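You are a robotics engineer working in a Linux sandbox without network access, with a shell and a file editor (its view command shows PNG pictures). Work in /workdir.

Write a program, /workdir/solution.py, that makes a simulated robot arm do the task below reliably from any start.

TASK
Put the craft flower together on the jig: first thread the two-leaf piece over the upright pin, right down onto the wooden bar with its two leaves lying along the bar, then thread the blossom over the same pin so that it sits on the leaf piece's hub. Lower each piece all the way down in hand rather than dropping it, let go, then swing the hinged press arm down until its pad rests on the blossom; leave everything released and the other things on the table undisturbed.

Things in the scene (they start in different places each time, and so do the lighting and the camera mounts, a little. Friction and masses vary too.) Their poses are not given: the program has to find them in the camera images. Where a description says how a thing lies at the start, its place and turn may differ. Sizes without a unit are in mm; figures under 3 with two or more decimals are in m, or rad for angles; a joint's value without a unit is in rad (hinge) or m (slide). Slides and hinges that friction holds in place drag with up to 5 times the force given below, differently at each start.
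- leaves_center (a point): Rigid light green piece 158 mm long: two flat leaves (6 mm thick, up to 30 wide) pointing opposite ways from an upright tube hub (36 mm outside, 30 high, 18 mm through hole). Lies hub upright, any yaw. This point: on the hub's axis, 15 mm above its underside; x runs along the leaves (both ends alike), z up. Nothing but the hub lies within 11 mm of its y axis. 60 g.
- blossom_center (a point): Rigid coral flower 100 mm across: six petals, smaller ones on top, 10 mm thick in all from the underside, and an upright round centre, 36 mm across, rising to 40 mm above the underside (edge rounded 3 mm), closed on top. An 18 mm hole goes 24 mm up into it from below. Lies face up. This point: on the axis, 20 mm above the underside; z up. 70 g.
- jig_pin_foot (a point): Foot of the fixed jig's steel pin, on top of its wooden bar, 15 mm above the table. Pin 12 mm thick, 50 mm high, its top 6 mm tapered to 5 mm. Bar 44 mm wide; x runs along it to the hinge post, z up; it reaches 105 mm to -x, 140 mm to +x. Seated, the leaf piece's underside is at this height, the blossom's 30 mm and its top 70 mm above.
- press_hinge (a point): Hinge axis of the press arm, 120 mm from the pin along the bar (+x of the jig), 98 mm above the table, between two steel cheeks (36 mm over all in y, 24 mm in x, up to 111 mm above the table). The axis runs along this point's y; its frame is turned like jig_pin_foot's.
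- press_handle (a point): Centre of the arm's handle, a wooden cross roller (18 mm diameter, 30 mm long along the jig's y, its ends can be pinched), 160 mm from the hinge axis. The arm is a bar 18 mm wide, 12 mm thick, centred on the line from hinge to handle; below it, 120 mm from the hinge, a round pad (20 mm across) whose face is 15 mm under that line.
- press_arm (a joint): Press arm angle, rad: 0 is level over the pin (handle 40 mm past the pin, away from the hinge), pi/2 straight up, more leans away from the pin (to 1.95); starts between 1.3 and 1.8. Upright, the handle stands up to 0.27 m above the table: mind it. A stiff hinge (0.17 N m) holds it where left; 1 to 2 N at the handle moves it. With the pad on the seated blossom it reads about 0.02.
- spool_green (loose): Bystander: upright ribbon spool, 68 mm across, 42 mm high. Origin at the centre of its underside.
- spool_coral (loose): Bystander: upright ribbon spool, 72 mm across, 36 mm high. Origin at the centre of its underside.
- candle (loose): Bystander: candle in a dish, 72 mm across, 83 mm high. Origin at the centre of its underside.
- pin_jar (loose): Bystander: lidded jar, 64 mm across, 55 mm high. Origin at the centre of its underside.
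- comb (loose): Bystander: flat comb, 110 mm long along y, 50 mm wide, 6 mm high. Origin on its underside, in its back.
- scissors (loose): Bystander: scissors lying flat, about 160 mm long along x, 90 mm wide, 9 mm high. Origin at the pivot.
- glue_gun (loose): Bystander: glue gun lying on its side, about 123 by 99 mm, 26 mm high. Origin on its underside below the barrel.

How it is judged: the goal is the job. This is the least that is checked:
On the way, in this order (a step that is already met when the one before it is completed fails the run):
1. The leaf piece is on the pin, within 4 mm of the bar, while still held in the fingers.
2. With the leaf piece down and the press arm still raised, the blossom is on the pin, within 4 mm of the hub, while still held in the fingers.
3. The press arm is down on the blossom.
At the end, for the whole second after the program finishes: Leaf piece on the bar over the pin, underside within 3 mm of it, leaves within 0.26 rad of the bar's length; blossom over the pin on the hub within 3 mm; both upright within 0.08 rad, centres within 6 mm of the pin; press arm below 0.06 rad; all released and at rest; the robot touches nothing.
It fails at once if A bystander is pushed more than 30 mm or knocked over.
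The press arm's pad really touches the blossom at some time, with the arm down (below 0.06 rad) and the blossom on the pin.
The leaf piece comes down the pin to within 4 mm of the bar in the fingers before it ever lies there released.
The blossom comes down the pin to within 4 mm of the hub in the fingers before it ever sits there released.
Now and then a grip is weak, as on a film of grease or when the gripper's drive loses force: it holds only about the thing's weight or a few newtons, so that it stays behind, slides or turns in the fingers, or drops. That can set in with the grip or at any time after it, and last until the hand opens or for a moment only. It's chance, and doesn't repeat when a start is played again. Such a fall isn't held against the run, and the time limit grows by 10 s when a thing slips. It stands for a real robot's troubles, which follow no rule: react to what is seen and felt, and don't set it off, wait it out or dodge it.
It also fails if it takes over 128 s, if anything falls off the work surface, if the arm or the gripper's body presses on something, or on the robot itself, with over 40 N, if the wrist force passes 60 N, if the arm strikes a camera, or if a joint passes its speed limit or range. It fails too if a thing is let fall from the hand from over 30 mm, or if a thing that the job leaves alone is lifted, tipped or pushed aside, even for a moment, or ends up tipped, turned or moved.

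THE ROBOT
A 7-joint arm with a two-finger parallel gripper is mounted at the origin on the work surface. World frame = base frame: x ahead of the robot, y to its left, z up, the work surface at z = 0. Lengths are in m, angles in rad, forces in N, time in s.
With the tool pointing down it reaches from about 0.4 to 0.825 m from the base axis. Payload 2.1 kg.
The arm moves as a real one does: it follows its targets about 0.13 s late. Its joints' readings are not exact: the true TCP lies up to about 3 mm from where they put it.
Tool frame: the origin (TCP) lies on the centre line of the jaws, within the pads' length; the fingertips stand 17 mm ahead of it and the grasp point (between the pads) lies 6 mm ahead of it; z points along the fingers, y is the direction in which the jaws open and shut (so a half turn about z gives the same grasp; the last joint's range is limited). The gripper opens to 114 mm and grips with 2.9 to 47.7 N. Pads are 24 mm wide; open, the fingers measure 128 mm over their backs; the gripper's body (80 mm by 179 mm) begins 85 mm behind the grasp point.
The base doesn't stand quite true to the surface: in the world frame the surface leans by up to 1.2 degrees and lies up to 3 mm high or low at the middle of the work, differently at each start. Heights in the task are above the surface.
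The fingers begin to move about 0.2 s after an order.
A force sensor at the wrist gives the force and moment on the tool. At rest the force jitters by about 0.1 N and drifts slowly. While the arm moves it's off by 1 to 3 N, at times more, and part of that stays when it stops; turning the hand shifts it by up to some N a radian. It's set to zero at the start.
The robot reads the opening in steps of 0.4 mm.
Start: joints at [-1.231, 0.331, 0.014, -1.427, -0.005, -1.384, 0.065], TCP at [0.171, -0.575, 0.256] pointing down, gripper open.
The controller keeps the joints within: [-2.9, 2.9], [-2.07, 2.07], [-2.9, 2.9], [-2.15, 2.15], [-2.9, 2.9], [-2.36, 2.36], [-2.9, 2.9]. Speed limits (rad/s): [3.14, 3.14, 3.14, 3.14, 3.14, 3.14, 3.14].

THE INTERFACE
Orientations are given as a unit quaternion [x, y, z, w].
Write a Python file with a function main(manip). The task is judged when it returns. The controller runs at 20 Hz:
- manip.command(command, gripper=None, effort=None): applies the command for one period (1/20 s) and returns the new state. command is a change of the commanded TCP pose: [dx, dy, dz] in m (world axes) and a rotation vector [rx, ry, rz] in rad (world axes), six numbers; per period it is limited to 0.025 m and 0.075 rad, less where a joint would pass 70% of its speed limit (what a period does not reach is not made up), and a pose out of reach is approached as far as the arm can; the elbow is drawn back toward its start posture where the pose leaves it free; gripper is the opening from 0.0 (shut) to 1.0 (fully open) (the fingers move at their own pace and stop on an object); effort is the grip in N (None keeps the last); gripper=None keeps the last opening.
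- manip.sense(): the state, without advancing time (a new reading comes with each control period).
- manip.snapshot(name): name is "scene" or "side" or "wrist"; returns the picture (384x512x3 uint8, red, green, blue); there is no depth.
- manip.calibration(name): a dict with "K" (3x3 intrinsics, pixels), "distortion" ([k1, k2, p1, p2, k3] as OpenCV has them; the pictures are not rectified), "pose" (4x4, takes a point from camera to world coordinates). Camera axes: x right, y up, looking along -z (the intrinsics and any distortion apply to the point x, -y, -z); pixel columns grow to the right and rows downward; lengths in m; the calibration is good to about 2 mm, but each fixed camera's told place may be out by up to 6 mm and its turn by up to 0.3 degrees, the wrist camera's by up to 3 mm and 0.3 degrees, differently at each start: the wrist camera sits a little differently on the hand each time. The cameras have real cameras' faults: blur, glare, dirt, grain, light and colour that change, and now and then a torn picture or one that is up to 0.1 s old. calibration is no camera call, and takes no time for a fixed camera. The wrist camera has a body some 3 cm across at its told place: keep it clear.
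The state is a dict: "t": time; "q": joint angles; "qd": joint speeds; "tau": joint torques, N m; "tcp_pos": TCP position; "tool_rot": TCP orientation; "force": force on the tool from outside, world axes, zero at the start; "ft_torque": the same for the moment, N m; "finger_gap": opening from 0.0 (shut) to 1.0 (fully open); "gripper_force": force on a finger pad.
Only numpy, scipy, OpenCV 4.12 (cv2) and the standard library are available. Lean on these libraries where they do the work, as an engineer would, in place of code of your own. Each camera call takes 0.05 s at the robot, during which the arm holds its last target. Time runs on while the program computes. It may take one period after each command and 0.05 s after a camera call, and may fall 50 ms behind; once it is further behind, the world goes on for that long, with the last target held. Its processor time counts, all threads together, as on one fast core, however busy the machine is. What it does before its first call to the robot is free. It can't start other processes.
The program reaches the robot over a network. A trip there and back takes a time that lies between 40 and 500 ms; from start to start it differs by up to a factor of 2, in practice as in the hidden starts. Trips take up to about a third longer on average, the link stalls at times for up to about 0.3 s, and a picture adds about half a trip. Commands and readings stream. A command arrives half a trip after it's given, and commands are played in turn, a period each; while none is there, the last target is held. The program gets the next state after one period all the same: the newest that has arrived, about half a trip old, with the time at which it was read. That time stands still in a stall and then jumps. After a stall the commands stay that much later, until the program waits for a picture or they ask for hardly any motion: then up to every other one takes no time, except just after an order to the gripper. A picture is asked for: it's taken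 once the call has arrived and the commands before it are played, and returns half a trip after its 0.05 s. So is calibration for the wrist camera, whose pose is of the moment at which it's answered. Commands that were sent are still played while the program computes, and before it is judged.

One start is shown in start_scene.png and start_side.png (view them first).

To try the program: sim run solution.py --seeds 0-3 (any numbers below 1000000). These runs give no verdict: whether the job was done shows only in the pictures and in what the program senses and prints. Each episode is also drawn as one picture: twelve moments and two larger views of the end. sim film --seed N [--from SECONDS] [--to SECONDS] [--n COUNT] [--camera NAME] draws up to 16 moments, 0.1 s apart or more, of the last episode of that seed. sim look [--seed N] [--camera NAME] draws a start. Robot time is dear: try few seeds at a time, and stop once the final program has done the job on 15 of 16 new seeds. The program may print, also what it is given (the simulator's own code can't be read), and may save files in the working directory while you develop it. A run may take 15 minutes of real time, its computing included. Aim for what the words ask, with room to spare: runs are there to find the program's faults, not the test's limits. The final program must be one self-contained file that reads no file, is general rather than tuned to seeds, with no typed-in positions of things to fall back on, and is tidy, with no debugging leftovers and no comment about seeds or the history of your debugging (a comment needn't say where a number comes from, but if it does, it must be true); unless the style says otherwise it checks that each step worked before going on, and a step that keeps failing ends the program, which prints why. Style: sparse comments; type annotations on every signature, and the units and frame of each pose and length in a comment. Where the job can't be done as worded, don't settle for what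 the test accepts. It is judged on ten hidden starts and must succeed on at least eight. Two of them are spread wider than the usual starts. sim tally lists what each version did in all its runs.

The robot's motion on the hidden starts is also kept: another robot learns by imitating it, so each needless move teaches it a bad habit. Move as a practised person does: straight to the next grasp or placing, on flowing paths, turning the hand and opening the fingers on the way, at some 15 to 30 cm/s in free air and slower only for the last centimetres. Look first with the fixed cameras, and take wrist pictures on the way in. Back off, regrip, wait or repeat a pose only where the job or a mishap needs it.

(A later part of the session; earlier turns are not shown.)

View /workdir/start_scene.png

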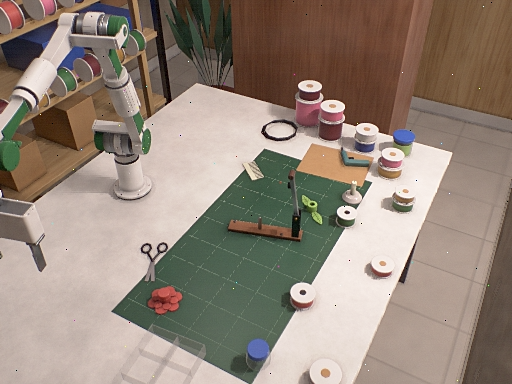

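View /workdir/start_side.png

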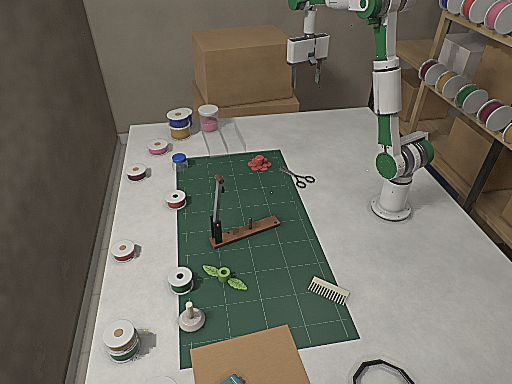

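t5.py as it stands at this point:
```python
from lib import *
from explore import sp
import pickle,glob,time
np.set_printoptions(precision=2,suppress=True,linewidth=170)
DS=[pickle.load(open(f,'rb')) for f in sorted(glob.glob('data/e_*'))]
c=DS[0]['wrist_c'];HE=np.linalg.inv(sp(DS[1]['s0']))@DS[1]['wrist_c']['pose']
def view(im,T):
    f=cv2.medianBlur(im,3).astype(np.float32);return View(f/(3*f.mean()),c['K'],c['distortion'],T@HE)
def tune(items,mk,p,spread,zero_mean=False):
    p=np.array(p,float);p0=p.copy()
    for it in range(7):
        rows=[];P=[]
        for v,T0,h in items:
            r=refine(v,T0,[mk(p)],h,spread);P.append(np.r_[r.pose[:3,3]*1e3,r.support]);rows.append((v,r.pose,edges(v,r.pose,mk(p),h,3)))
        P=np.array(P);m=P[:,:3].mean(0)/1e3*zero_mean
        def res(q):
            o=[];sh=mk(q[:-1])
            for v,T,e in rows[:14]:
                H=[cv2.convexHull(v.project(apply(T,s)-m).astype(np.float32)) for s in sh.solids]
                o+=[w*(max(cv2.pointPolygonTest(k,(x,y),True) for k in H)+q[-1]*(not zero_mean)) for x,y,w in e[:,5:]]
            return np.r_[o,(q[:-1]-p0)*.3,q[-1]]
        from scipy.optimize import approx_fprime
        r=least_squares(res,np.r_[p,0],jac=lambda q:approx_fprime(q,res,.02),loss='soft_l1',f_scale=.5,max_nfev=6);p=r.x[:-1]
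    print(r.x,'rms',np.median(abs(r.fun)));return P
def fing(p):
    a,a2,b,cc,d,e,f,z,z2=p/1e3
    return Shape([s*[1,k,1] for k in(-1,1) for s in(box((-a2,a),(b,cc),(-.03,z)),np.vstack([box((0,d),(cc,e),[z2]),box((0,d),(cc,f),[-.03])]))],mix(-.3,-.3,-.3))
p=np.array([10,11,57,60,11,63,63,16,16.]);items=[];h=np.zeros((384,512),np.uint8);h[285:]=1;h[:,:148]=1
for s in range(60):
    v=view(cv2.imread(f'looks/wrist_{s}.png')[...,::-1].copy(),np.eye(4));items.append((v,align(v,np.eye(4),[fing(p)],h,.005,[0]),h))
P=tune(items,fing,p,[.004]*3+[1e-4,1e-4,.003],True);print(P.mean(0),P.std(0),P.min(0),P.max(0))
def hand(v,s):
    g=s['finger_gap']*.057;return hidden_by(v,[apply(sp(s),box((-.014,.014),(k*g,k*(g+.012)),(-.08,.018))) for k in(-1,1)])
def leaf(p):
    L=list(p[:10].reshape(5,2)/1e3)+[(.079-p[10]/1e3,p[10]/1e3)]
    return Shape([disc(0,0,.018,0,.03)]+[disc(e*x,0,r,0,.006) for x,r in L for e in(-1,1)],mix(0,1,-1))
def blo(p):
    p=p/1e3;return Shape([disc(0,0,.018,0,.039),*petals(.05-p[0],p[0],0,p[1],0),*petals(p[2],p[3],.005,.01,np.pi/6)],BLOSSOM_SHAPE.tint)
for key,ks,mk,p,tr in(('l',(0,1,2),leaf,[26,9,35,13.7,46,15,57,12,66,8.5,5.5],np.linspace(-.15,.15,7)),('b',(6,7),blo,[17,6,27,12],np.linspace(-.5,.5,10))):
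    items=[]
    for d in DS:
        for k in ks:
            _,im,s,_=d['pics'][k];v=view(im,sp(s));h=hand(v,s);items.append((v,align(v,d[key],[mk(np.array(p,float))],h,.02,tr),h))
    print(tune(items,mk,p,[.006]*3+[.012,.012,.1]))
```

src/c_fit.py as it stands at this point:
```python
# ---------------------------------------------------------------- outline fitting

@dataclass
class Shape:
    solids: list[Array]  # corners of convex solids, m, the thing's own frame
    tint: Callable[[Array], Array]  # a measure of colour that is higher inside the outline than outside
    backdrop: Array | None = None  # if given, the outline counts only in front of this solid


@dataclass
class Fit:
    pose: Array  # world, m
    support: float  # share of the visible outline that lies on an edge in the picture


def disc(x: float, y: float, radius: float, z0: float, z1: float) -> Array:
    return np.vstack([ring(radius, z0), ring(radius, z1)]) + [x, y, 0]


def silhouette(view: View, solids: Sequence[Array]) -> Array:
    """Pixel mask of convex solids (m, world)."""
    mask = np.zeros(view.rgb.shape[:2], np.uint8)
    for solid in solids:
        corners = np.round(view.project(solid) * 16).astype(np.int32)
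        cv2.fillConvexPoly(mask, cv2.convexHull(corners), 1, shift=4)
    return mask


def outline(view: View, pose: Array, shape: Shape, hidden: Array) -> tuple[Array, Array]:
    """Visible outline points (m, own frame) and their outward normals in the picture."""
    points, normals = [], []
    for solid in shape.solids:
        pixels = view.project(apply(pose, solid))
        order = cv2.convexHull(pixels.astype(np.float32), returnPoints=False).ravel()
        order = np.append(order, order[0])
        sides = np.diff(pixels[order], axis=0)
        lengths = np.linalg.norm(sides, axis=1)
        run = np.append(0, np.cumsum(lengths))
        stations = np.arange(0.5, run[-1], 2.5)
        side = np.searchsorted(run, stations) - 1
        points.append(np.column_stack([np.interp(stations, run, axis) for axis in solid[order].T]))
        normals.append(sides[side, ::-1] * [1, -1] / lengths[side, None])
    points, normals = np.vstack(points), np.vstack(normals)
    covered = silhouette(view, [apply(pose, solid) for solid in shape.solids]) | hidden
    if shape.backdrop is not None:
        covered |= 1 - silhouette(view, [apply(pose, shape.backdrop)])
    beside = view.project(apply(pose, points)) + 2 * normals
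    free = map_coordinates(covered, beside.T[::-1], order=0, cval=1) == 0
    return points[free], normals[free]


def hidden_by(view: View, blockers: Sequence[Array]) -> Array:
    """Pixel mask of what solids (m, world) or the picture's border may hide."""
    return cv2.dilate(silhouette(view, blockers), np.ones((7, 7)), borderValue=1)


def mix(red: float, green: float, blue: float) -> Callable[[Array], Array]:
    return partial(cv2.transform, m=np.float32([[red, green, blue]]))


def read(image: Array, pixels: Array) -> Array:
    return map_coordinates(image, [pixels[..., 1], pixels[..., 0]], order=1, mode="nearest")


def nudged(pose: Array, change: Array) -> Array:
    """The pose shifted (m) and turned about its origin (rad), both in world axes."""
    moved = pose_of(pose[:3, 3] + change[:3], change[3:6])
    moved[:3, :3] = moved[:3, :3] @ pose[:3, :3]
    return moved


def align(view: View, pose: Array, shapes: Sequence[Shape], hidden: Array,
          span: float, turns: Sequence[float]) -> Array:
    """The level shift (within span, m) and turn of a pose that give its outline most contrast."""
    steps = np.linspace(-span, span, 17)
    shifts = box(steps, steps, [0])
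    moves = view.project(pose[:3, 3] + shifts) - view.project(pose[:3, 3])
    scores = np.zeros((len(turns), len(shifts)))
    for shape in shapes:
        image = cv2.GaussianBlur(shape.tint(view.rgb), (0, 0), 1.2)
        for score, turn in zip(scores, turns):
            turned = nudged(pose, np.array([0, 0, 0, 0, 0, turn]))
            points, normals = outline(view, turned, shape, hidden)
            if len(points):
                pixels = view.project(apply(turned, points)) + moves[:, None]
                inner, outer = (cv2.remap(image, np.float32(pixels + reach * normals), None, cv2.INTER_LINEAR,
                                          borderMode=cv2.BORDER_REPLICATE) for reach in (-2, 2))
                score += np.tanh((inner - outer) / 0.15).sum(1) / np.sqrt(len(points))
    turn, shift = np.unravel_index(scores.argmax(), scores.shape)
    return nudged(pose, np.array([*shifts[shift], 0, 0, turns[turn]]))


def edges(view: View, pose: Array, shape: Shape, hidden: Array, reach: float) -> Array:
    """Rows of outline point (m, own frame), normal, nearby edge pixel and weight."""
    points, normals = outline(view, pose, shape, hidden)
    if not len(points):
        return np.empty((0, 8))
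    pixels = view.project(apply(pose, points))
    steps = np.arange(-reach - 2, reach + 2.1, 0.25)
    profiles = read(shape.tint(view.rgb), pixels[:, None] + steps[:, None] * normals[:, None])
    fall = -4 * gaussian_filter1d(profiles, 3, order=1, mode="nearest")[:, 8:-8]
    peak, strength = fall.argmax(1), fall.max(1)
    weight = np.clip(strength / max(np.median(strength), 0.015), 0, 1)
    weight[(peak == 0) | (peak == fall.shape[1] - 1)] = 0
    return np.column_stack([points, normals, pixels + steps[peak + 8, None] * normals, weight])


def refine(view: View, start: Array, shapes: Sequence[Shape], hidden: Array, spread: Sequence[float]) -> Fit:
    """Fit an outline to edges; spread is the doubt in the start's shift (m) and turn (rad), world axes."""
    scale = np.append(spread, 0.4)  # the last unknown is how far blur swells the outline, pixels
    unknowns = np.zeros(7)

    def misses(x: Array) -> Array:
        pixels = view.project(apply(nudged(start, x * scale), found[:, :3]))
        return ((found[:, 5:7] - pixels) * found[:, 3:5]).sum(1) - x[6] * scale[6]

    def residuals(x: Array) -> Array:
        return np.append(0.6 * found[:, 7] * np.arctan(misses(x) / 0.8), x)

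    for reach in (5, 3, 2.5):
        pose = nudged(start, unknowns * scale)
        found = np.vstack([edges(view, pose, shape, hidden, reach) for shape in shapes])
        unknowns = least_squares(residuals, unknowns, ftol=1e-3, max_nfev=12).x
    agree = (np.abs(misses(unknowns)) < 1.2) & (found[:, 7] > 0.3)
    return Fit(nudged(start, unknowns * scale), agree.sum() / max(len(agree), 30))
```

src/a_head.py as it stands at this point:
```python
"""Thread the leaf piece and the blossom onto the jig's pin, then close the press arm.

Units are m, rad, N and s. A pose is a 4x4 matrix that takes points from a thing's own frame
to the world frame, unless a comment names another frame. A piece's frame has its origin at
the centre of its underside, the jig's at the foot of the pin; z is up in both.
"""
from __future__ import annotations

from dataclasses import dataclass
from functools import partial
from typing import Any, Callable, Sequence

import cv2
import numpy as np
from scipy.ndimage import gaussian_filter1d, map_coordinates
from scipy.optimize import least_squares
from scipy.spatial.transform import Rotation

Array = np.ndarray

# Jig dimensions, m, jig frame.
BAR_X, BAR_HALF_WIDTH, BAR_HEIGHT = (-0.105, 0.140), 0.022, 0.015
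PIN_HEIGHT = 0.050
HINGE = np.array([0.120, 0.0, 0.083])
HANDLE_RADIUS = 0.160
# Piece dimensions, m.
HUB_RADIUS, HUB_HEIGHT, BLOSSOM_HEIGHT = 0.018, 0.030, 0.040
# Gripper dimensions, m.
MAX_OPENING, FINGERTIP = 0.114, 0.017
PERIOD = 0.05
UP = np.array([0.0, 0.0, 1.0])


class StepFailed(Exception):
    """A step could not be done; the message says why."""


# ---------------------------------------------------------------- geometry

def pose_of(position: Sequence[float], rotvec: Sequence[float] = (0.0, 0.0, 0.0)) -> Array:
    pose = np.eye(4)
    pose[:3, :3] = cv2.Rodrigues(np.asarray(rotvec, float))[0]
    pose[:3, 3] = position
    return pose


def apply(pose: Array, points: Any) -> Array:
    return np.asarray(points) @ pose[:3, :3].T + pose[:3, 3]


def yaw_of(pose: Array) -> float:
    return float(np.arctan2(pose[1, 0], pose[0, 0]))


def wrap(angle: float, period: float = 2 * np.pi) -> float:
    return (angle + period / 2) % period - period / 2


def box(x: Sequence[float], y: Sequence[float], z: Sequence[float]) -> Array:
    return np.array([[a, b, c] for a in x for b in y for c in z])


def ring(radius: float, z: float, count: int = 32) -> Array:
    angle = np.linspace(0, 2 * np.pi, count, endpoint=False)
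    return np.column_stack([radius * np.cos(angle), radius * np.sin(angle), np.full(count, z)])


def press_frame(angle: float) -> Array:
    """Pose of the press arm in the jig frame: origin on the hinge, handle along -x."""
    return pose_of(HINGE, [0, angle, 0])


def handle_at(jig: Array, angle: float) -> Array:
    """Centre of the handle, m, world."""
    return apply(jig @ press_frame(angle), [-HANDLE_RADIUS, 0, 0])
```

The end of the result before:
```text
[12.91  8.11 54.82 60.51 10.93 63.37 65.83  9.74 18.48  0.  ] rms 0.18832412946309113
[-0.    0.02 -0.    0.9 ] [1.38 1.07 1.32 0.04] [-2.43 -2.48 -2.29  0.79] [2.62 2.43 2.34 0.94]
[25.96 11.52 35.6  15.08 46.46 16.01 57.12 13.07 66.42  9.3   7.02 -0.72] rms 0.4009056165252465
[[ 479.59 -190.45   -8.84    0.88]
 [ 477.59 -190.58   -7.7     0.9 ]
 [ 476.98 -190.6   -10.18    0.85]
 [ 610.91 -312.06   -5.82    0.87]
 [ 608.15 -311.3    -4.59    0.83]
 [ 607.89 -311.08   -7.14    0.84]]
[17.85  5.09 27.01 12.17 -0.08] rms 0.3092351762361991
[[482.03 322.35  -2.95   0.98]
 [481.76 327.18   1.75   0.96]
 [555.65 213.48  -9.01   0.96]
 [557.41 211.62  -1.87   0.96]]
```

```bash
cd /workdir; python3 - <<'E'
s=open('t5.py').read()
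s=s.replace("a,a2,b,cc,d,e,f,z,z2=p/1e3","a,a2,b,cc,d,e,f,z,z2=p/1e3;b=.057;z2=.017").replace("q[-1]*(not zero_mean)","0")
s=s.replace("def hand(v,s)","""for d in DS:
    v=view(d['wrist'],np.eye(4));r=refine(v,align(v,np.eye(4),[fing(PP)],h,.005,[0]),[fing(PP)],h,[.004]*3+[1e-4,1e-4,.003]);d['fix']=np.linalg.inv(r.pose);print(r.pose[:3,3]*1e3)
def hand(v,s)""").replace("    print(r.x,'rms'","    global PP;PP=p\n    print(r.x,'rms'").replace("v=view(im,sp(s));","v=view(im,sp(s)@d['fix']);").replace("(6,7),blo","(6,7,8),blo").replace("align(v,d[key]","align(v,pose_of([0,0,.018*(k==8)])@d[key]")
open('t5.py','w').write(s)
E
OPENBLAS_NUM_THREADS=1 python3 t5.py
```

```text
[10.42 11.28 57.   59.55 11.38 62.98 65.38 16.27 16.    0.  ] rms 0.32846180656953794
[-0.24  0.39  0.26  0.9 ] [1.38 1.1  1.36 0.04] [-2.76 -2.19 -2.18  0.8 ] [2.34 2.93 2.91 0.94]
[-2.56  1.22  0.83]
[-1.46 -1.43 -0.11]
[25.51 10.92 35.47 14.47 46.06 15.34 56.95 12.4  66.74  8.46  5.68  0.  ] rms 0.47103464641577486
[[ 483.04 -190.93   -6.59    0.87]
 [ 481.08 -190.91   -4.9     0.84]
 [ 480.77 -191.17   -7.61    0.78]
 [ 609.24 -313.82   -4.34    0.79]
 [ 606.52 -313.02   -3.68    0.73]
 [ 606.16 -313.15   -5.11    0.81]]
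[17.8   4.84 28.22 10.91  0.  ] rms 0.26081778571790776
[[483.46 324.81  -1.93   0.97]
 [483.18 329.61   2.62   0.96]
 [483.15 329.51  20.25   0.94]
 [557.55 212.69  -8.81   0.99]
 [559.3  210.83  -1.8    0.96]
 [559.18 210.79  15.44   0.93]]
```

```bash
cd /workdir; python3 - <<'E'
p='src/c_fit.py';s=open(p).read()
s=s.replace('''in front of this solid
''','''in front of this solid
    blockers: Sequence[Array] = ()  # solids that may hide the outline
''').replace('for solid in shape.solids]) | hidden','for solid in (*shape.solids, *shape.blockers)]) | hidden')
open(p,'w').write(s)
p='src/a_head.py';s=open(p).read()
s=s.replace('''    """A step could not be done; the message says why."""
''','''    """A step went wrong, but may work on another try."""


class JobFailed(Exception):
    """The job cannot go on."""
''').replace('from scipy.ndimage','from scipy.interpolate import BPoly, interp1d\nfrom scipy.ndimage')
open(p,'w').write(s)
E
cat > src/d_models.py <<'E'
# ---------------------------------------------------------------- the things

@dataclass
class Piece:
    name: str
    shape: Shape
    likeness: Callable[[Array], Array]
    footprint: Array  # m, own frame
    symmetry: float  # the smallest turn after which it looks the same, rad
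    directed: bool  # whether it has to lie along the bar
    seat: float  # height of its underside above the bar once seated, m
    grip_height: float  # height of the fingertips above its underside, m


def petals(distance: float, radius: float, z0: float, z1: float, phase: float) -> list[Array]:
    angles = phase + np.arange(6) * np.pi / 3
    return [disc(distance * np.cos(a), distance * np.sin(a), radius, z0, z1) for a in angles]


# A leaf is a row of discs: distance from the hub's axis and radius, m.
LEAF_LOBES = [(0.0255, 0.0109), (0.0355, 0.0145), (0.046, 0.0153), (0.057, 0.0124), (0.0667, 0.0085),
              (0.0733, 0.0057)]
LEAVES = Piece(
    "leaf piece",
    Shape([disc(0, 0, HUB_RADIUS, 0, HUB_HEIGHT),
           *(disc(end * x, 0, r, 0, 0.006) for x, r in LEAF_LOBES for end in (-1, 1))], mix(0, 1, -1)),
    leafness, ring(1, 0) * [0.075, 0.016, 0], symmetry=np.pi, directed=True, seat=0.0, grip_height=0.011)
BLOSSOM = Piece(
    "blossom",
    Shape([disc(0, 0, HUB_RADIUS, 0, 0.039), *petals(0.0322, 0.0178, 0, 0.005, 0),
           *petals(0.028, 0.011, 0.005, 0.010, np.pi / 6)], mix(0.7, -1.2, 0.5)),
    coralness, ring(0.046, 0), symmetry=np.pi / 3, directed=False, seat=HUB_HEIGHT, grip_height=0.017)

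# Parts of the jig, m, jig frame.
BAR_TOP = box((-0.105, 0.140), (-0.022, 0.022), [0])
PIN = np.vstack([disc(0, 0, 0.006, 0, PIN_HEIGHT - 0.006), ring(0.0025, PIN_HEIGHT)])
POST = box((0.108, 0.132), (-0.018, 0.018), (0, 0.096))
CHEEKS = [box((0.108, 0.132), (side * 0.011, side * 0.018), (0, 0.096)) for side in (-1, 1)]
SCREWS = [disc(0.075, -0.014, 0.005, 0, 0.001), disc(-0.090, 0.014, 0.005, 0, 0.001)]
BAR_SHAPE = Shape([np.vstack([BAR_TOP, BAR_TOP - BAR_HEIGHT * UP])], redness, blockers=[PIN, POST])
JIG_SHAPES = [BAR_SHAPE,
              Shape([BAR_TOP], mix(1, -0.9, 0), blockers=[PIN, POST]),
              Shape([PIN, *CHEEKS, *SCREWS], mix(-1, 0.5, 0), backdrop=BAR_TOP),
              Shape([ring(0.0025, PIN_HEIGHT)], mix(0.3, 0.3, 0.3))]

# Parts of the press arm, m, in the frame of handle_pose.
ROLLER = disc(0, 0, 0.009, -0.015, 0.015)[:, [0, 2, 1]]
LEVER = box((0, HANDLE_RADIUS), (-0.009, 0.009), (-0.006, 0.006))
ROLLER_SHAPE = Shape([ROLLER], redness)
PRESS_SHAPE = Shape([ROLLER, LEVER], redness)

# The pads and tips of the fully open fingers, m, tool frame.
PAD = box((-0.0113, 0.0104), (0.057, 0.0596), (-0.03, 0.0163))
NAIL = np.vstack([box((0, 0.0114), (0.0596, 0.063), [FINGERTIP]), box((0, 0.0114), (0.0596, 0.0654), [-0.03])])
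FINGERS_SHAPE = Shape([part * [1, side, 1] for part in (PAD, NAIL) for side in (-1, 1)], mix(-0.3, -0.3, -0.3),
                      blockers=[box((-0.02, 0.02), (-0.07, 0.07), (-0.06, -0.04)),
                                box((-0.02, -0.008), (-0.07, 0.07), (-0.06, -0.008))])


def hand_solids(tool: Array, gap: float) -> list[Array]:
    """Fingers and gripper body (m, world) for a tool pose and an opening (m)."""
    fingers = [box((-0.013, 0.013), (side * gap / 2, side * (gap / 2 + 0.011)), (-0.08, FINGERTIP))
               for side in (-1, 1)]
    return [apply(tool, solid) for solid in (*fingers, box((-0.02, 0.017), (-0.08, 0.08), (-0.09, -0.07)))]


def find_piece(views: Sequence[View], piece: Piece, level: float = 0.0) -> tuple[Array, float]:
    """Rough world pose and score of a piece whose underside is at a level (m, world)."""
    yaws = np.radians(np.arange(-90, 90, 10)) if piece.directed else np.zeros(1)
    pose, score = search(views, piece.likeness, piece.footprint, level + 0.008, yaws)
    return raised(pose, level), score


def press_angle(sightings: Sequence[tuple[View, Array]], angles: Array) -> float:
    """The likeliest of the angles, given pictures and the jig's world pose as each one shows it."""
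    scores = np.zeros(len(angles))
    for view, jig in sightings:
        hidden = hidden_by(view, [apply(jig, POST)])
        for index, angle in enumerate(angles):
            pose = handle_pose(jig, angle)
            for shape in (PRESS_SHAPE, ROLLER_SHAPE):
                points, normals = outline(view, pose, shape, hidden)
                if len(points):
                    pixels = view.project(apply(pose, points))
                    inner, outer = view.sample(np.array([pixels - 1.3 * normals, pixels + 1.3 * normals]))
                    step = (redness(inner) - redness(outer) if shape is ROLLER_SHAPE
                            else np.linalg.norm(inner - outer, axis=1))
                    scores[index] += np.tanh(step / 0.25).mean()
    return float(angles[gaussian_filter1d(scores, 1.5).argmax()])


E
python3 - <<'E'
p='/workdir/src/a_head.py';s=open(p).read()
s=s[:s.index('def press_frame')]+'''def handle_pose(jig: Array, angle: float) -> Array:
    """World pose of the press arm: origin at the handle's centre, x toward the hinge."""
    return jig @ pose_of(HINGE, [0, angle, 0]) @ pose_of([-HANDLE_RADIUS, 0, 0])


'''
s=s.replace('def apply(','''def raised(pose: Array, height: float) -> Array:
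    return pose_of(height * UP) @ pose


def apply(''').replace('BAR_X, BAR_HALF_WIDTH, BAR_HEIGHT = (-0.105, 0.140), 0.022, 0.015','BAR_HEIGHT = 0.015').replace('HUB_RADIUS, HUB_HEIGHT, BLOSSOM_HEIGHT = 0.018, 0.030, 0.040','HUB_RADIUS, HUB_HEIGHT = 0.018, 0.030')
open(p,'w').write(s)
E
cat > src/e_plan.py <<'E'
# ---------------------------------------------------------------- planning

FINGERS_DOWN = np.diag([1.0, -1.0, -1.0, 1.0])
# Lower and upper corners of boxes around the hand's parts, m, tool frame.
HAND_BOXES = np.array([
    [[-0.013, -0.042, -0.080], [0.013, 0.042, 0.017]],  # fingers
    [[-0.040, -0.090, -0.200], [0.040, 0.090, -0.079]],  # body
    [[-0.045, -0.045, -0.350], [0.045, 0.045, -0.200]],  # wrist
    [[0.040, -0.033, -0.190], [0.100, 0.011, -0.138]],  # camera
    [[-0.085, -0.025, -0.120], [-0.040, 0.025, -0.055]]])  # fitting on the back
SHOULDER = np.array([0.0, 0.0, 0.24])  # m, world
WRIST_TO_TCP = 0.35  # m
WRIST_RANGE = (0.443, 0.90)  # distance from the shoulder, m
CLEARANCE = 0.016  # wanted around the hand and to the limits of reach, m


def hand_pose(position: Sequence[float], yaw: float, pitch: float = 0.0) -> Array:
    """Tool pose, fingers down; a positive pitch swings the fingers toward the camera's side."""
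    return pose_of(position, [0, 0, yaw]) @ pose_of([0, 0, 0], [0, -pitch, 0]) @ FINGERS_DOWN


def to_waypoint(tool: Array) -> Array:
    """[x, y, z, lean about x, lean about y, yaw], world; yaw is unwrapped as the last joint turns."""
    axis = np.cross(UP, -tool[:3, 2])
    lean = axis / np.sinc(np.arcsin(np.linalg.norm(axis)) / np.pi)
    bearing = np.arctan2(tool[1, 3], tool[0, 3])
    yaw = bearing + wrap(yaw_of(pose_of([0, 0, 0], -lean) @ tool) - bearing)
    return np.array([*tool[:3, 3], *lean[:2], yaw])


def to_poses(waypoints: Array) -> Array:
    poses = np.tile(np.eye(4), (len(waypoints), 1, 1))
    turns = Rotation.from_rotvec(waypoints[:, 3:] * [1, 1, 0]) * Rotation.from_rotvec(waypoints[:, 3:] * UP)
    poses[:, :3, :3], poses[:, :3, 3] = turns.as_matrix(), waypoints[:, :3]
    return poses @ FINGERS_DOWN


def jig_spheres(jig: Array, angle: float) -> Array:
    """Rows of centre (m, world) and radius (m) of spheres that cover the pin, post and press arm."""
    press = handle_pose(jig, angle)
    parts = [(jig, box([0], [0], [0.02, 0.032, 0.044]), 0.007),
             (jig, box([HINGE[0]], [0], [0.02, 0.04, 0.06, 0.08]), 0.024),
             (press, box(np.linspace(0.012, 0.14, 11), [0], [0]), 0.011),
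             (press, box([0.04], [0], [-0.008]), 0.012),
             (press, box([0], [-0.009, 0, 0.009], [0]), 0.011)]
    return np.array([[*centre, radius] for pose, centres, radius in parts for centre in apply(pose, centres)])


def reach_margin(tools: Array) -> float:
    """How far (m) the tool poses stay within the arm's reach."""
    stretch = np.linalg.norm(tools[:, :3, 3] - WRIST_TO_TCP * tools[:, :3, 2] - SHOULDER, axis=1)
    return float(min(stretch.min() - WRIST_RANGE[0], WRIST_RANGE[1] - stretch.max()))


def gap_between(poses: Array, boxes: Array, spheres: Array) -> float:
    """Least distance (m) from spheres (world) to boxes (own frame) at any of the poses."""
    local = (spheres[:, :3] - poses[:, None, :3, 3]) @ poses[:, :3, :3]
    outside = np.maximum(boxes[:, 0] - local[:, :, None], local[:, :, None] - boxes[:, 1])
    distance = np.linalg.norm(np.maximum(outside, 0), axis=-1) + np.minimum(outside.max(-1), 0)
    return float((distance - spheres[:, 3:]).min())


def room(tools: Array, spheres: Array) -> float:
    """The smaller of the hand's clearance and its margin of reach, m."""
    return min(gap_between(tools, HAND_BOXES, spheres), reach_margin(tools))


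def column(tool: Array, height: float) -> Array:
    """Tool poses on the way straight up by a height (m)."""
    tools = np.tile(tool, (4, 1, 1))
    tools[:, 2, 3] += np.linspace(0, height, 4)
    return tools


@dataclass
class Grasp:
    pick_yaw: float  # of the hand, rad, world
    place_yaw: float  # of the hand, rad, relative to the bar
    pitch: float  # rad


def plan_grasp(piece: Piece, lying: Array, jig: Array, spheres: Array, present_yaw: float) -> Grasp:
    """The grasp with the least turning that keeps hand and camera clear of the raised press arm."""
    grip = (piece.grip_height + FINGERTIP) * UP
    side = np.sign(apply(np.linalg.inv(jig), lying[:3, 3])[1])
    bearing = np.arctan2(lying[1, 3], lying[0, 3])

    def shortfall(position: Array, yaw: float, pitch: float) -> float:
        return max(CLEARANCE - room(column(hand_pose(position + grip, yaw, pitch), 0.08), spheres), 0)

    best, least = Grasp(bearing, 0, 0), np.inf
    for pitch in (0, 0.05, -0.05, 0.1, -0.1, 0.15, -0.15, -0.22):
        for skew in np.linspace(-0.8, 0.8, 17):
            place = yaw_of(jig) + skew
            base = (6 * abs(pitch) + abs(skew) - 0.4 * side * skew
                    + 400 * shortfall(apply(jig, piece.seat * UP), place, pitch))
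            picks = (yaw_of(lying) + skew + np.pi * np.arange(-2, 3) if piece.directed
                     else place + np.linspace(-1.5, 1.5, 11))
            for pick in picks[np.abs(picks - bearing) < 2.4]:
                cost = base + 0.3 * abs(pick - place) + 0.15 * abs(pick - present_yaw)
                if cost < least:
                    cost += 400 * shortfall(lying[:3, 3], pick, pitch)
                if cost < least:
                    best, least = Grasp(pick, skew, pitch), cost
    return best


def plan_route(start: Array, goal: Array, spheres: Array, load: Array | None = None) -> Array:
    """Tool poses along a short, clear arc; load is the corners of what is held (m, tool frame)."""
    boxes = HAND_BOXES if load is None else np.vstack([HAND_BOXES, [[load.min(0), load.max(0)]]])

    def free_room(tools: Array) -> float:
        return min(gap_between(tools, boxes, spheres), reach_margin(tools) + CLEARANCE / 2)

    first, last = to_waypoint(start), to_waypoint(goal)
    share = np.linspace(0, 1, 25)
    line = first + share[:, None] * (last - first)
    across = np.cross(UP, (last - first)[:3])
    length = np.linalg.norm(across)
    across /= max(length, 1e-6)
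    wanted = min(1.5 * CLEARANCE, free_room(np.array([start, goal])) - 0.002)
    bulges = box(np.linspace(-0.15, 0.15, 11), [0], [0, 0.025, 0.05, 0.08, 0.12, 0.17, 0.23])
    best, most = line, -np.inf
    for aside, _, above in sorted(bulges, key=np.linalg.norm):
        bulge = aside * across + (above + 0.05 * length) * UP
        for early, late in ((1.3, 1.3), (2.0, 0.4), (0.4, 2.0)):
            arc = line.copy()
            arc[:, :3] += np.outer(3 * share * (1 - share) * (early * (1 - share) + late * share), bulge)
            free = free_room(to_poses(arc))
            if free >= wanted:
                return to_poses(arc)
            if free > most:
                best, most = arc, free
    if most < min(wanted, 0.004):
        raise JobFailed("there is no clear path past the press arm")
    return to_poses(best)


# ---------------------------------------------------------------- the robot

State = dict[str, Any]
Leg = tuple[Array, float]  # one or more tool poses (world) and the speed to pass them at, m/s
TRAVEL, APPROACH, CREEP = 0.27, 0.12, 0.0035  # m/s
TURN_RATE = 1.25  # rad/s
BLEND = 2.0  # periods over which changes of speed are smoothed


class Robot:
    def __init__(self, manip: Any) -> None:
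        self.manip = manip
        self.calibrations = {name: manip.calibration(name) for name in ("scene", "side", "wrist")}
        self.state: State = manip.sense()
        self.target = self.tool()  # commanded tool pose, world
        self.camera_mount = np.linalg.inv(self.target) @ self.calibrations["wrist"]["pose"]  # tool frame

    def tool(self) -> Array:
        """Measured tool pose, world."""
        return pose_of(self.state["tcp_pos"], Rotation.from_quat(self.state["tool_rot"]).as_rotvec())

    def gap(self) -> float:
        """Opening of the fingers, m."""
        return self.state["finger_gap"] * MAX_OPENING

    def step(self, tool: Array, opening: float | None = None, effort: float | None = None) -> None:
        turn = Rotation.from_matrix(tool[:3, :3] @ self.target[:3, :3].T).as_rotvec()
        self.state = self.manip.command(np.append(tool[:3, 3] - self.target[:3, 3], turn),
                                        None if opening is None else opening / MAX_OPENING, effort)
        self.target = tool

    def hold(self, seconds: float, opening: float | None = None, effort: float | None = None) -> None:
        self.step(self.target, opening, effort)
        for _ in range(round(seconds / PERIOD) - 1):
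            self.step(self.target)

    def move(self, *legs: Leg, until: Callable[[], bool] | None = None, opening: float | None = None) -> bool:
        """Pass through the legs in one smooth motion; True if until cut it short."""
        waypoints, times = [to_waypoint(self.target)], [0.0]
        for tools, speed in legs:
            for tool in tools.reshape(-1, 4, 4):
                waypoints.append(to_waypoint(tool))
                shift, turn = np.linalg.norm((waypoints[-1] - waypoints[-2]).reshape(2, 3), axis=1)
                times.append(times[-1] + max(shift / speed, turn / TURN_RATE, 1e-6))
        lead = 2 * BLEND * PERIOD
        ticks = np.arange(PERIOD - lead, times[-1] + lead + PERIOD, PERIOD)
        samples = np.column_stack([np.interp(ticks, times, axis) for axis in np.transpose(waypoints)])
        for tool in to_poses(gaussian_filter1d(samples, BLEND, axis=0, mode="nearest", truncate=2)):
            self.step(tool, opening)
            opening = None
            if until is not None and until():
                return True
        return False

    def fixed_views(self) -> list[View]:
        views = []
        for name in ("scene", "side"):
            told = self.calibrations[name]
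            view = View(np.float32(self.manip.snapshot(name)), told["K"], told["distortion"], told["pose"])
            view.rgb /= table_white(view.colours(table_grid(0, cell=0.02)))
            views.append(view)
        return views

    def wrist_view(self) -> View:
        """A picture once the arm has caught up; later moves start from the pose measured with it."""
        self.hold(0.2)
        rgb = np.float32(cv2.medianBlur(self.manip.snapshot("wrist"), 3))
        self.state = self.manip.sense()
        self.target = self.tool()
        told = self.calibrations["wrist"]
        return View(rgb / (3 * rgb.mean() + 1), told["K"], told["distortion"], self.target @ self.camera_mount)

    def correct_camera_mount(self) -> None:
        """Shift the wrist camera's told place until the open fingers appear where they are."""
        for _ in range(PICTURE_TRIES):
            view = self.wrist_view()
            hidden = hidden_by(view, [])
            start = align(view, self.target, [FINGERS_SHAPE], hidden, 0.005, [0])
            fit = refine(view, start, [FINGERS_SHAPE], hidden, [0.004, 0.004, 0.004, 1e-4, 1e-4, 0.003])
            if fit.support > 0.6:
                self.camera_mount = np.linalg.inv(fit.pose) @ view.pose
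                return
        print("The fingers are not clear in the wrist picture; using the camera's told place.")


class Touch:
    """Watches a descent for the rise in force with which it lands near an expected TCP height."""

    def __init__(self, robot: Robot, height: float, least_gap: float, limit: float) -> None:
        self.robot = robot
        self.height = height  # m, world
        self.least_gap = least_gap  # the fingers are empty below this opening, m
        self.limit = limit  # force at which the way counts as blocked, N
        self.rest = robot.state["force"].copy()
        self.drag = [0.0]
        self.rises = 0
        self.outcome = "no contact"

    def __call__(self) -> bool:
        force = self.robot.state["force"] - self.rest
        if self.robot.state["tcp_pos"][2] > self.height + 0.005:
            self.drag.append(force[2])
        else:
            self.rises = self.rises + 1 if force[2] > np.median(self.drag[-7:]) + 3.5 else 0
        if self.robot.gap() < self.least_gap:
            self.outcome = "slipped"
        elif self.rises >= 2:
            self.outcome = "landed"
        elif not self.rises and np.linalg.norm(force * [0.6, 0.6, 1]) > self.limit:
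            self.outcome = "blocked"
        return self.outcome != "no contact"


E
cat > src/f_job.py <<'E'
# ---------------------------------------------------------------- the job

OPENING = 0.062  # m
EMPTY_GAP = 0.026  # the fingers hold nothing below this opening, m
GRIP_FORCE = 16.0  # N
LOOK_HEIGHT = 0.07  # of the wrist picture above a grasp, m
CLOSED_ANGLE = 0.017  # of the press arm with its pad on the blossom, rad
LEAST_SCORE, LEAST_SUPPORT = 0.2, 0.5


def levelled(pose: Array) -> Array:
    """The pose set upright, unless it clearly leans."""
    return pose_of(pose[:3, 3], yaw_of(pose) * UP) if pose[2, 2] > np.cos(0.06) else pose


class Job:
    def __init__(self, manip: Any) -> None:
        self.robot = Robot(manip)
        self.jig = np.eye(4)  # world pose
        self.jig_as_seen: list[Array] = []  # its world pose according to each fixed camera
        self.sight_line = UP  # world direction in which the jig's position is least sure, z = 1
        self.angle = np.pi / 2  # of the press arm, rad
        self.lying: dict[str, Array] = {}  # world poses of the pieces
        self.exit_height = 0.0  # rise that frees the fingers from what they let go, m

    def run(self) -> None:
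        self.survey()
        self.robot.correct_camera_mount()
        for piece in (LEAVES, BLOSSOM):
            self.insist(f"mounting the {piece.name}", partial(self.mount, piece), partial(self.find_again, piece))
        self.insist("closing the press", self.close_press, self.find_press_again)
        self.robot.move((raised(self.robot.target, 0.08), TRAVEL))

    def insist(self, name: str, step: Callable[[], None], recover: Callable[[], None]) -> None:
        for tries_left in reversed(range(STEP_TRIES)):
            try:
                return step()
            except StepFailed as trouble:
                if not tries_left:
                    raise JobFailed(f"{name} keeps failing: {trouble}") from trouble
                print(f"Trouble {name}: {trouble}. Trying again.")
                recover()

    def spheres(self) -> Array:
        return jig_spheres(self.jig, self.angle)

    def survey(self) -> None:
        for _ in range(PICTURE_TRIES):
            views = self.robot.fixed_views()
            found = {piece.name: find_piece(views, piece) for piece in (LEAVES, BLOSSOM)}
            found["jig"] = search(views, woodness, BAR_TOP, 0.01, np.radians(np.arange(-84, 85, 6)))
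            missing = [name for name, (_, score) in found.items() if score < LEAST_SCORE]
            if not missing:
                break
        else:
            raise JobFailed(f"the fixed cameras do not show the {' or the '.join(missing)}")
        rough = raised(found.pop("jig")[0], BAR_HEIGHT)
        self.lying = {name: pose for name, (pose, _) in found.items()}
        self.jig_as_seen = [
            refine(view, rough, [BAR_SHAPE], hidden_by(view, []), [0.01, 0.01, 1e-4, 1e-4, 1e-4, 0.05]).pose
            for view in views]
        mean = np.mean(self.jig_as_seen, axis=0)
        self.jig = pose_of(mean[:3, 3], yaw_of(mean) * UP)
        self.angle = press_angle(list(zip(views, self.jig_as_seen)), np.arange(1.16, 1.96, 0.02))

    def reach_for(self, goal: Array) -> None:
        """Take the empty hand to a tool pose (world)."""
        clear = raised(self.robot.target, self.exit_height)
        self.exit_height = 0.0
        route = plan_route(clear, raised(goal, 0.008), self.spheres())
        self.robot.move((clear, 0.18), (route, TRAVEL), (goal, 0.06), opening=OPENING)

    def release(self, exit_height: float) -> None:
        self.robot.hold(0.35, OPENING)
        self.exit_height = exit_height

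    def look(self, name: str, measure: Callable[[View], Fit]) -> tuple[Array, View]:
        """World pose of a thing from a wrist picture that shows it well, and that picture."""
        for _ in range(PICTURE_TRIES):
            view = self.robot.wrist_view()
            fit = measure(view)
            if fit.support >= LEAST_SUPPORT:
                return fit.pose, view
        raise StepFailed(f"the wrist camera does not show the {name}")

    def behind_hand(self, view: View, others: Sequence[Array] = ()) -> Array:
        return hidden_by(view, [*hand_solids(self.robot.target, self.robot.gap()), *others])

    def fit_lying(self, piece: Piece, view: View) -> Fit:
        hidden = self.behind_hand(view)
        turns = np.linspace(-0.24, 0.24, 7) if piece.directed else np.linspace(0, piece.symmetry, 8, endpoint=False)
        start = align(view, self.lying[piece.name], [piece.shape], hidden, 0.024, turns)
        lean = 0.2 if self.on_bar(piece, start) else 0.012
        return refine(view, start, [piece.shape], hidden, [0.008, 0.008, 0.008, lean, lean, 0.1])

    def on_bar(self, piece: Piece, pose: Array) -> bool:
        points = apply(np.linalg.inv(self.jig) @ pose, piece.footprint)[:, :2]
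        return bool(((points > BAR_TOP.min(0)[:2]) & (points < BAR_TOP.max(0)[:2])).all(1).any())

    def on_pin(self, pose: Array) -> bool:
        x, y, z = apply(np.linalg.inv(self.jig), pose[:3, 3])
        return bool(np.hypot(x, y) < 0.012 and z < PIN_HEIGHT - 0.006)

    def fit_held(self, piece: Piece, in_hand: Array, view: View) -> Fit:
        """Fit a piece that was at in_hand (tool frame), but may have slid or swung since."""
        tool, hidden = self.robot.target, self.behind_hand(view)
        spread = [0.004, 0.004, 0.004, 0.03, 0.03, 0.05]
        fits = [refine(view, tool @ in_hand, [piece.shape], hidden, spread)]
        if fits[0].support < 0.7:
            for slide, swing in ((0, 0), (0.008, 0), (0.016, 0), (0.004, -0.2), (0.004, 0.2)):
                start = nudged(tool @ in_hand, np.append(-slide * UP, swing * tool[:3, 1]))
                start = align(view, start, [piece.shape], hidden, 0.01, [-0.2, -0.1, 0, 0.1, 0.2])
                fits.append(refine(view, start, [piece.shape], hidden, 2 * np.array(spread)))
        return max(fits, key=attrgetter("support"))

    def fit_jig(self, held: Sequence[Array], view: View) -> Fit:
        lever = apply(handle_pose(self.jig, self.angle), LEVER * [1, 1.5, 2])
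        hidden = self.behind_hand(view, [*held, lever])
        start = align(view, self.jig, JIG_SHAPES[1:3], hidden, 0.016, [-0.04, -0.02, 0, 0.02, 0.04])
        return refine(view, start, JIG_SHAPES, hidden, [0.005, 0.005, 0.003, 0.01, 0.01, 0.03])

    def fit_handle(self, view: View) -> Fit:
        hidden = self.behind_hand(view)
        start = align(view, handle_pose(self.jig, self.angle), [ROLLER_SHAPE], hidden, 0.014, [0])
        return refine(view, start, [ROLLER_SHAPE], hidden, [0.004, 0.004, 0.002, 0.005, 0.005, 0.01])

    def mount(self, piece: Piece) -> None:
        robot = self.robot
        grasp = plan_grasp(piece, self.lying[piece.name], self.jig, self.spheres(), to_waypoint(robot.target)[5])
        in_hand = self.pick(piece, grasp)
        picked_at = robot.target
        try:
            self.thread(piece, in_hand, grasp)
        except StepFailed:
            if robot.gap() > EMPTY_GAP:
                self.put_back(piece, in_hand, picked_at)
            raise
        finally:
            if robot.gap() < EMPTY_GAP:
                self.release(max(0.11 - robot.target[2, 3], 0))

    def pick(self, piece: Piece, grasp: Grasp) -> Array:
        """Grip a piece by its hub and return its pose in the tool frame."""
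        rough = self.lying[piece.name]
        grip = (piece.grip_height + FINGERTIP) * UP
        self.reach_for(hand_pose(rough[:3, 3] + grip + LOOK_HEIGHT * UP, grasp.pick_yaw, grasp.pitch))
        pose = levelled(self.look(piece.name, partial(self.fit_lying, piece))[0])
        tool = pose @ hand_pose(grip, grasp.pick_yaw - yaw_of(rough if piece.directed else pose), grasp.pitch)
        self.robot.move((pose_of(0.035 * pose[:3, 2]) @ tool, 0.16), (tool, APPROACH))
        self.robot.hold(0.45, 0.0, GRIP_FORCE)
        return np.linalg.inv(tool) @ pose

    def over_pin(self, piece: Piece, in_hand: Array, grasp: Grasp, height: float) -> Array:
        """Tool pose (world) that holds a piece upright on the pin's axis, a height (m) above the bar."""
        yaw = yaw_of(self.jig) + grasp.place_yaw - yaw_of(np.linalg.inv(in_hand))
        if piece.directed:
            yaw += wrap(yaw_of(self.jig) - yaw, piece.symmetry)
        return pose_of(apply(self.jig, height * UP), yaw * UP) @ np.linalg.inv(in_hand)

    def empty(self) -> bool:
        return self.robot.gap() < EMPTY_GAP

    def carry(self, piece: Piece, in_hand: Array, goal: Array) -> None:
        robot = self.robot
        pose = robot.target @ in_hand
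        level = 0.08 if self.on_bar(piece, pose) else 0.055
        clear = raised(robot.target, max(level - pose[2, 3], 0))
        route = plan_route(clear, raised(goal, 0.005), self.spheres(), apply(in_hand, piece.footprint))
        if robot.move((clear, 0.18), (route, TRAVEL), (goal, 0.04), until=self.empty):
            raise StepFailed("it slipped from the fingers")

    def take_aim(self, piece: Piece, in_hand: Array, grasp: Grasp) -> Array:
        """Bring a piece up to the pin and return its pose in the tool frame as seen there."""
        goal = self.over_pin(piece, in_hand, grasp, PIN_HEIGHT + 0.022)
        bare_pin = piece is LEAVES
        if bare_pin:  # stop a little short, where the camera sees the pin beside the piece
            offset = apply(np.linalg.inv(self.jig), self.lying[piece.name][:3, 3])[1]
            side = np.copysign(1, grasp.place_yaw if abs(grasp.place_yaw) > 0.15 else offset)
            goal = pose_of(self.jig[:3, :3] @ [-0.012, side * 0.055, 0]) @ goal
        self.carry(piece, in_hand, goal)
        pose, view = self.look(f"{piece.name} in the fingers", partial(self.fit_held, piece, in_hand))
        in_hand = np.linalg.inv(self.robot.target) @ levelled(pose)
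        if bare_pin:
            measure = partial(self.fit_jig, [apply(pose, solid) for solid in piece.shape.solids])
            fit = measure(view)
            self.jig = fit.pose if fit.support >= LEAST_SUPPORT else self.look("jig", measure)[0]
            sight_line = view.pose[:3, 3] - self.jig[:3, 3]
            self.sight_line = sight_line / sight_line[2]
        return in_hand

    def thread(self, piece: Piece, in_hand: Array, grasp: Grasp) -> None:
        """Lower a held piece over the pin until it is felt to land, and let go."""
        robot = self.robot
        threaded = self.on_pin(robot.target @ in_hand)
        for _ in range(STEP_TRIES):
            stages = [(piece.seat + 0.006, 0.08), (piece.seat + 0.002, 0.025), (piece.seat - 0.008, CREEP)]
            if not threaded:
                in_hand = self.take_aim(piece, in_hand, grasp)
                stages[:0] = [(PIN_HEIGHT + 0.016, 0.15), (PIN_HEIGHT + 0.003, 0.045), (PIN_HEIGHT - 0.008, 0.02)]
            at_height = partial(self.over_pin, piece, in_hand, grasp)
            touch = Touch(robot, at_height(piece.seat)[2, 3], EMPTY_GAP, limit=10.0)
            robot.move(*((at_height(height), speed) for height, speed in stages), until=touch)
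            if touch.outcome == "landed":
                error = robot.state["tcp_pos"][2] - touch.height
                self.jig = pose_of(0.5 * error * self.sight_line) @ self.jig
                robot.step(raised(robot.target, 0.001), OPENING)
                self.release(PIN_HEIGHT + 0.012 - piece.grip_height - piece.seat / 3)
                return
            if touch.outcome == "slipped":
                raise StepFailed("it slipped from the fingers at the pin")
            print(f"The {piece.name} did not seat ({touch.outcome}); lifting it to aim again.")
            robot.step(raised(robot.target, np.clip(robot.state["tcp_pos"][2] - robot.target[2, 3], 0, 0.02)))
            threaded = False
        raise StepFailed("it does not go down the pin")

    def put_back(self, piece: Piece, in_hand: Array, picked_at: Array) -> None:
        self.carry(piece, in_hand, raised(picked_at, LOOK_HEIGHT))
        touch = Touch(self.robot, picked_at[2, 3], EMPTY_GAP, limit=8.0)
        self.robot.move((raised(picked_at, 0.02), APPROACH), (picked_at, 0.015), until=touch)
        self.release(LOOK_HEIGHT)

    def find_again(self, piece: Piece) -> None:
        """Look for a lost piece on the table and on the pin; lift the hand away if it hides it."""
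        for _ in range(PICTURE_TRIES):
            views = self.robot.fixed_views()
            pose, score = find_piece(views, piece, self.jig[2, 3] + piece.seat)
            if not self.on_pin(pose):
                pose, score = find_piece(views, piece)
                pose = raised(pose, 0.01 if self.on_bar(piece, pose) else 0)
            if score >= LEAST_SCORE:
                self.lying[piece.name] = pose
                return
            self.reach_for(raised(self.robot.target, self.exit_height + 0.08))
        raise JobFailed(f"the {piece.name} is nowhere to be seen")

    def on_handle(self, angle: float, pitch: float) -> Array:
        """Tool pose (world) that pinches the ends of the handle at an angle of the press arm."""
        return hand_pose(handle_pose(self.jig, angle)[:3, 3] + 0.002 * UP, yaw_of(self.jig), pitch)

    def swing(self, start: float, end: float, pitch: float) -> Array:
        return np.array([self.on_handle(angle, pitch) for angle in np.linspace(start, end, 20)])

    def close_press(self) -> None:
        robot = self.robot
        pitches = sorted(np.linspace(-0.4, 0.4, 17), key=abs)
        margins = [min(reach_margin(self.swing(self.angle, 0, pitch)), 0.025) for pitch in pitches]
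        pitch = pitches[np.argmax(margins)]
        self.reach_for(raised(self.on_handle(self.angle, pitch), 0.05))
        handle, _ = self.look("handle", self.fit_handle)
        x, _, z = apply(np.linalg.inv(self.jig), handle[:3, 3]) - HINGE
        self.angle = max(np.arctan2(z, -x), CLOSED_ANGLE)
        grip = self.on_handle(self.angle, pitch)
        robot.move((raised(grip, 0.025), APPROACH), (grip, APPROACH))
        robot.hold(0.5, 0.0, GRIP_FORCE)

        touch = Touch(robot, self.on_handle(CLOSED_ANGLE, pitch)[2, 3], EMPTY_GAP, limit=25.0)
        slow, creep = np.minimum(CLOSED_ANGLE + np.array([0.07, 0.012]), self.angle)
        robot.move((self.swing(self.angle, slow, pitch), 0.16), (self.on_handle(creep, pitch), 0.025),
                   (self.on_handle(CLOSED_ANGLE - 0.06, pitch), CREEP), until=touch)
        self.release(0.04)
        if touch.outcome != "landed":
            raise StepFailed(f"the pad was not felt to land ({touch.outcome})")

    def find_press_again(self) -> None:
        self.robot.move((raised(self.robot.target, LOOK_HEIGHT), APPROACH))
        self.exit_height = 0.0
        views = self.robot.fixed_views()
        self.angle = press_angle(list(zip(views, self.jig_as_seen)), np.arange(0, 1.96, 0.02))


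def main(manip: Any) -> None:
    cv2.setNumThreads(1)
    try:
        Job(manip).run()
    except JobFailed as reason:
        print(f"Stopped: {reason}.")
    else:
        print("The flower is assembled and the press is closed.")
E
sed -i 's/^from scipy.interpolate.*//; s/^from typing/from operator import attrgetter\nfrom typing/; s/^PERIOD = 0.05/PERIOD = 0.05  # s\nPICTURE_TRIES, STEP_TRIES = 3, 4/' src/a_head.py
cat > harness.py <<'E'


# ---- development harness
import pickle as _pk, time as _tm, traceback as _tb
_main=main;_refine=refine;_D={'log':[],'fits':[],'snaps':[]};_M=[None]
def refine(view,start,shapes,hidden,spread):
    f=_refine(view,start,shapes,hidden,spread)
    n={id(LEAVES.shape):'leaf',id(BLOSSOM.shape):'blos',id(BAR_SHAPE):'jig' if len(shapes)>1 else 'bar',id(ROLLER_SHAPE):'roll'}.get(id(shapes[0]),'fing')
    _D['fits'].append((n,len(_D['snaps'])-1,view.pose,start,f.pose,f.support,np.packbits(hidden)))
    if n!='bar':print('%.1f'%_M[0].sense()['t'],n,(f.pose[:3,3]*1e3).round(1),'yaw %.2f lean %.3f sup %.2f'%(yaw_of(f.pose),np.hypot(*f.pose[:2,2]),f.support))
    return f
_pg=plan_grasp
def plan_grasp(p,l,j,s,y):
    g=_pg(p,l,j,s,y);print('grasp pick %.2f place %.2f pitch %.2f'%(g.pick_yaw,g.place_yaw,g.pitch),'lying',(l[:3,3]*1e3).round(),'jig',(j[:3,3]*1e3).round(1));return g
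_pa=press_angle
def press_angle(*a):
    r=_pa(*a);print('angle %.2f'%r);return r
_tc=Touch.__call__
def _call(s):
    r=_tc(s)
    if r:print('%.1f'%s.robot.state['t'],s.outcome,'dz %.1f'%((s.robot.state['tcp_pos'][2]-s.height)*1e3),(s.robot.state['force']-s.rest).round(1),'drag %.1f'%np.median(s.drag[-7:]))
    return r
Touch.__call__=_call
class _W:
    def __init__(s,m):s.m=m
    def sense(s):return s.m.sense()
    def calibration(s,n):
        c=_D[n+'_c']=s.m.calibration(n);return c
    def snapshot(s,n):
        im=s.m.snapshot(n);_D['snaps'].append((n,im,s.m.sense(),len(_D['log'])));return im
    def command(s,c,g=None,e=None):
        st=s.m.command(c,g,e);_D['log'].append((c,st,g));return st
def main(manip):
    _M[0]=manip
    try:_main(_W(manip))
    except Exception:print(_tb.format_exc())
    finally:
        try:_D['end']=[manip.snapshot(n) for n in('side','wrist')]
        finally:
            k='%05d'%(abs(_D['scene_c']['pose'][0,3])*1e7%1e5);print('log',k);_pk.dump(_D,open('data/r_%s.pkl'%k,'wb'))
E
cat > show.py <<'E'
from solution import *
import pickle,sys
SH=dict(leaf=[LEAVES.shape],blos=[BLOSSOM.shape],jig=JIG_SHAPES,roll=[ROLLER_SHAPE])
I=[]
for k in sys.argv[1:]:
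    d=pickle.load(open(f'data/r_{k}.pkl','rb'));c=d['wrist_c'];ims={}
    for n,i,cp,st,p,sup,h in d['fits']:
        if n not in SH: continue
        im=ims.setdefault(i,d['snaps'][i][1][...,::-1].copy());v=View(im,c['K'],c['distortion'],cp)
        for sh in SH[n]:
            for x,y in v.project(apply(p,outline(v,p,sh,np.unpackbits(h).reshape(384,512))[0])).round().astype(int): im[min(y,383),min(x,511)]=(255,255,0) if n=='jig' else (255,0,255)
    I+=list(ims.values());c=d['side_c'];j=d['fits'][1][4];x,y=View(None,c['K'],c['distortion'],c['pose']).project(j[:3,3]+[.02,0,.03])
    I.append(cv2.resize(cv2.getRectSubPix(d['end'][0][...,::-1].copy(),(128,96),(x,y)),(512,384),interpolation=2))
I+=[I[0]*0]*(-len(I)%3)
cv2.imwrite('z.png',np.vstack([np.hstack(I[i:i+3]) for i in range(0,len(I),3)]))
E
cat src/*.py > solution.py; cat solution.py harness.py > dev.py; sim run dev.py --seeds 2
```

```text
seed 2: ran (48.33 s, 0.61 s of it while the program computed)
  peaks (forces smoothed over 0.04 s; joint_speed as a share of its limit): {'wrist_N': 18.12, 'joint_speed': 0.29}
  printed:
    angle 1.60
    2.4 fing [ 173.  -570.5  250.4] yaw -1.28 lean 0.010 sup 1.00
    grasp pick -0.52 place 0.00 pitch 0.00 lying [ 488. -184.    0.] jig [564.2 -15.6  15. ]
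    5.8 leaf [ 481.2 -191.1   -6.3] yaw -0.47 lean 0.004 sup 0.87
    9.5 leaf [537.9 -64.7  86.9] yaw -0.29 lean 0.012 sup 0.89
    9.6 jig [560.3 -22.9  14.5] yaw -0.28 lean 0.004 sup 0.75
    14.2 landed dz -4.3 [0.1 0.5 5.2] drag 0.2
    grasp pick -0.28 place 0.00 pitch 0.00 lying [488. 332.   0.] jig [559.8 -22.5  12.3]
    17.6 blos [483.5 326.3   0.6] yaw 0.36 lean 0.008 sup 0.98
    22.2 blos [561.4 -20.6  85.1] yaw 0.36 lean 0.013 sup 0.95
    25.2 landed dz -1.6 [-0.2  0.5  6.8] drag 0.4
    28.1 roll [670.  -44.5 254.4] yaw 2.96 lean 1.000 sup 0.44
    29.0 roll [669.9 -44.5 254.5] yaw 2.96 lean 1.000 sup 0.51
    Trouble closing the press: the pad was not felt to land (no contact). Trying again.
    angle 0.00
    40.2 roll [508.4  -2.1  94.6] yaw -0.28 lean 0.004 sup 0.48
    41.0 roll [508.5  -1.9  94.7] yaw -0.28 lean 0.004 sup 0.48
    41.8 roll [508.5  -2.2  94.8] yaw -0.28 lean 0.004 sup 0.50
    44.5 landed dz -2.2 [-1.8 -1.7  3.6] drag 0.0
    The flower is assembled and the press is closed.
    log 77835
seed 2 drawn, picture: /workdir/pics/film_5_2.png
1 run
```

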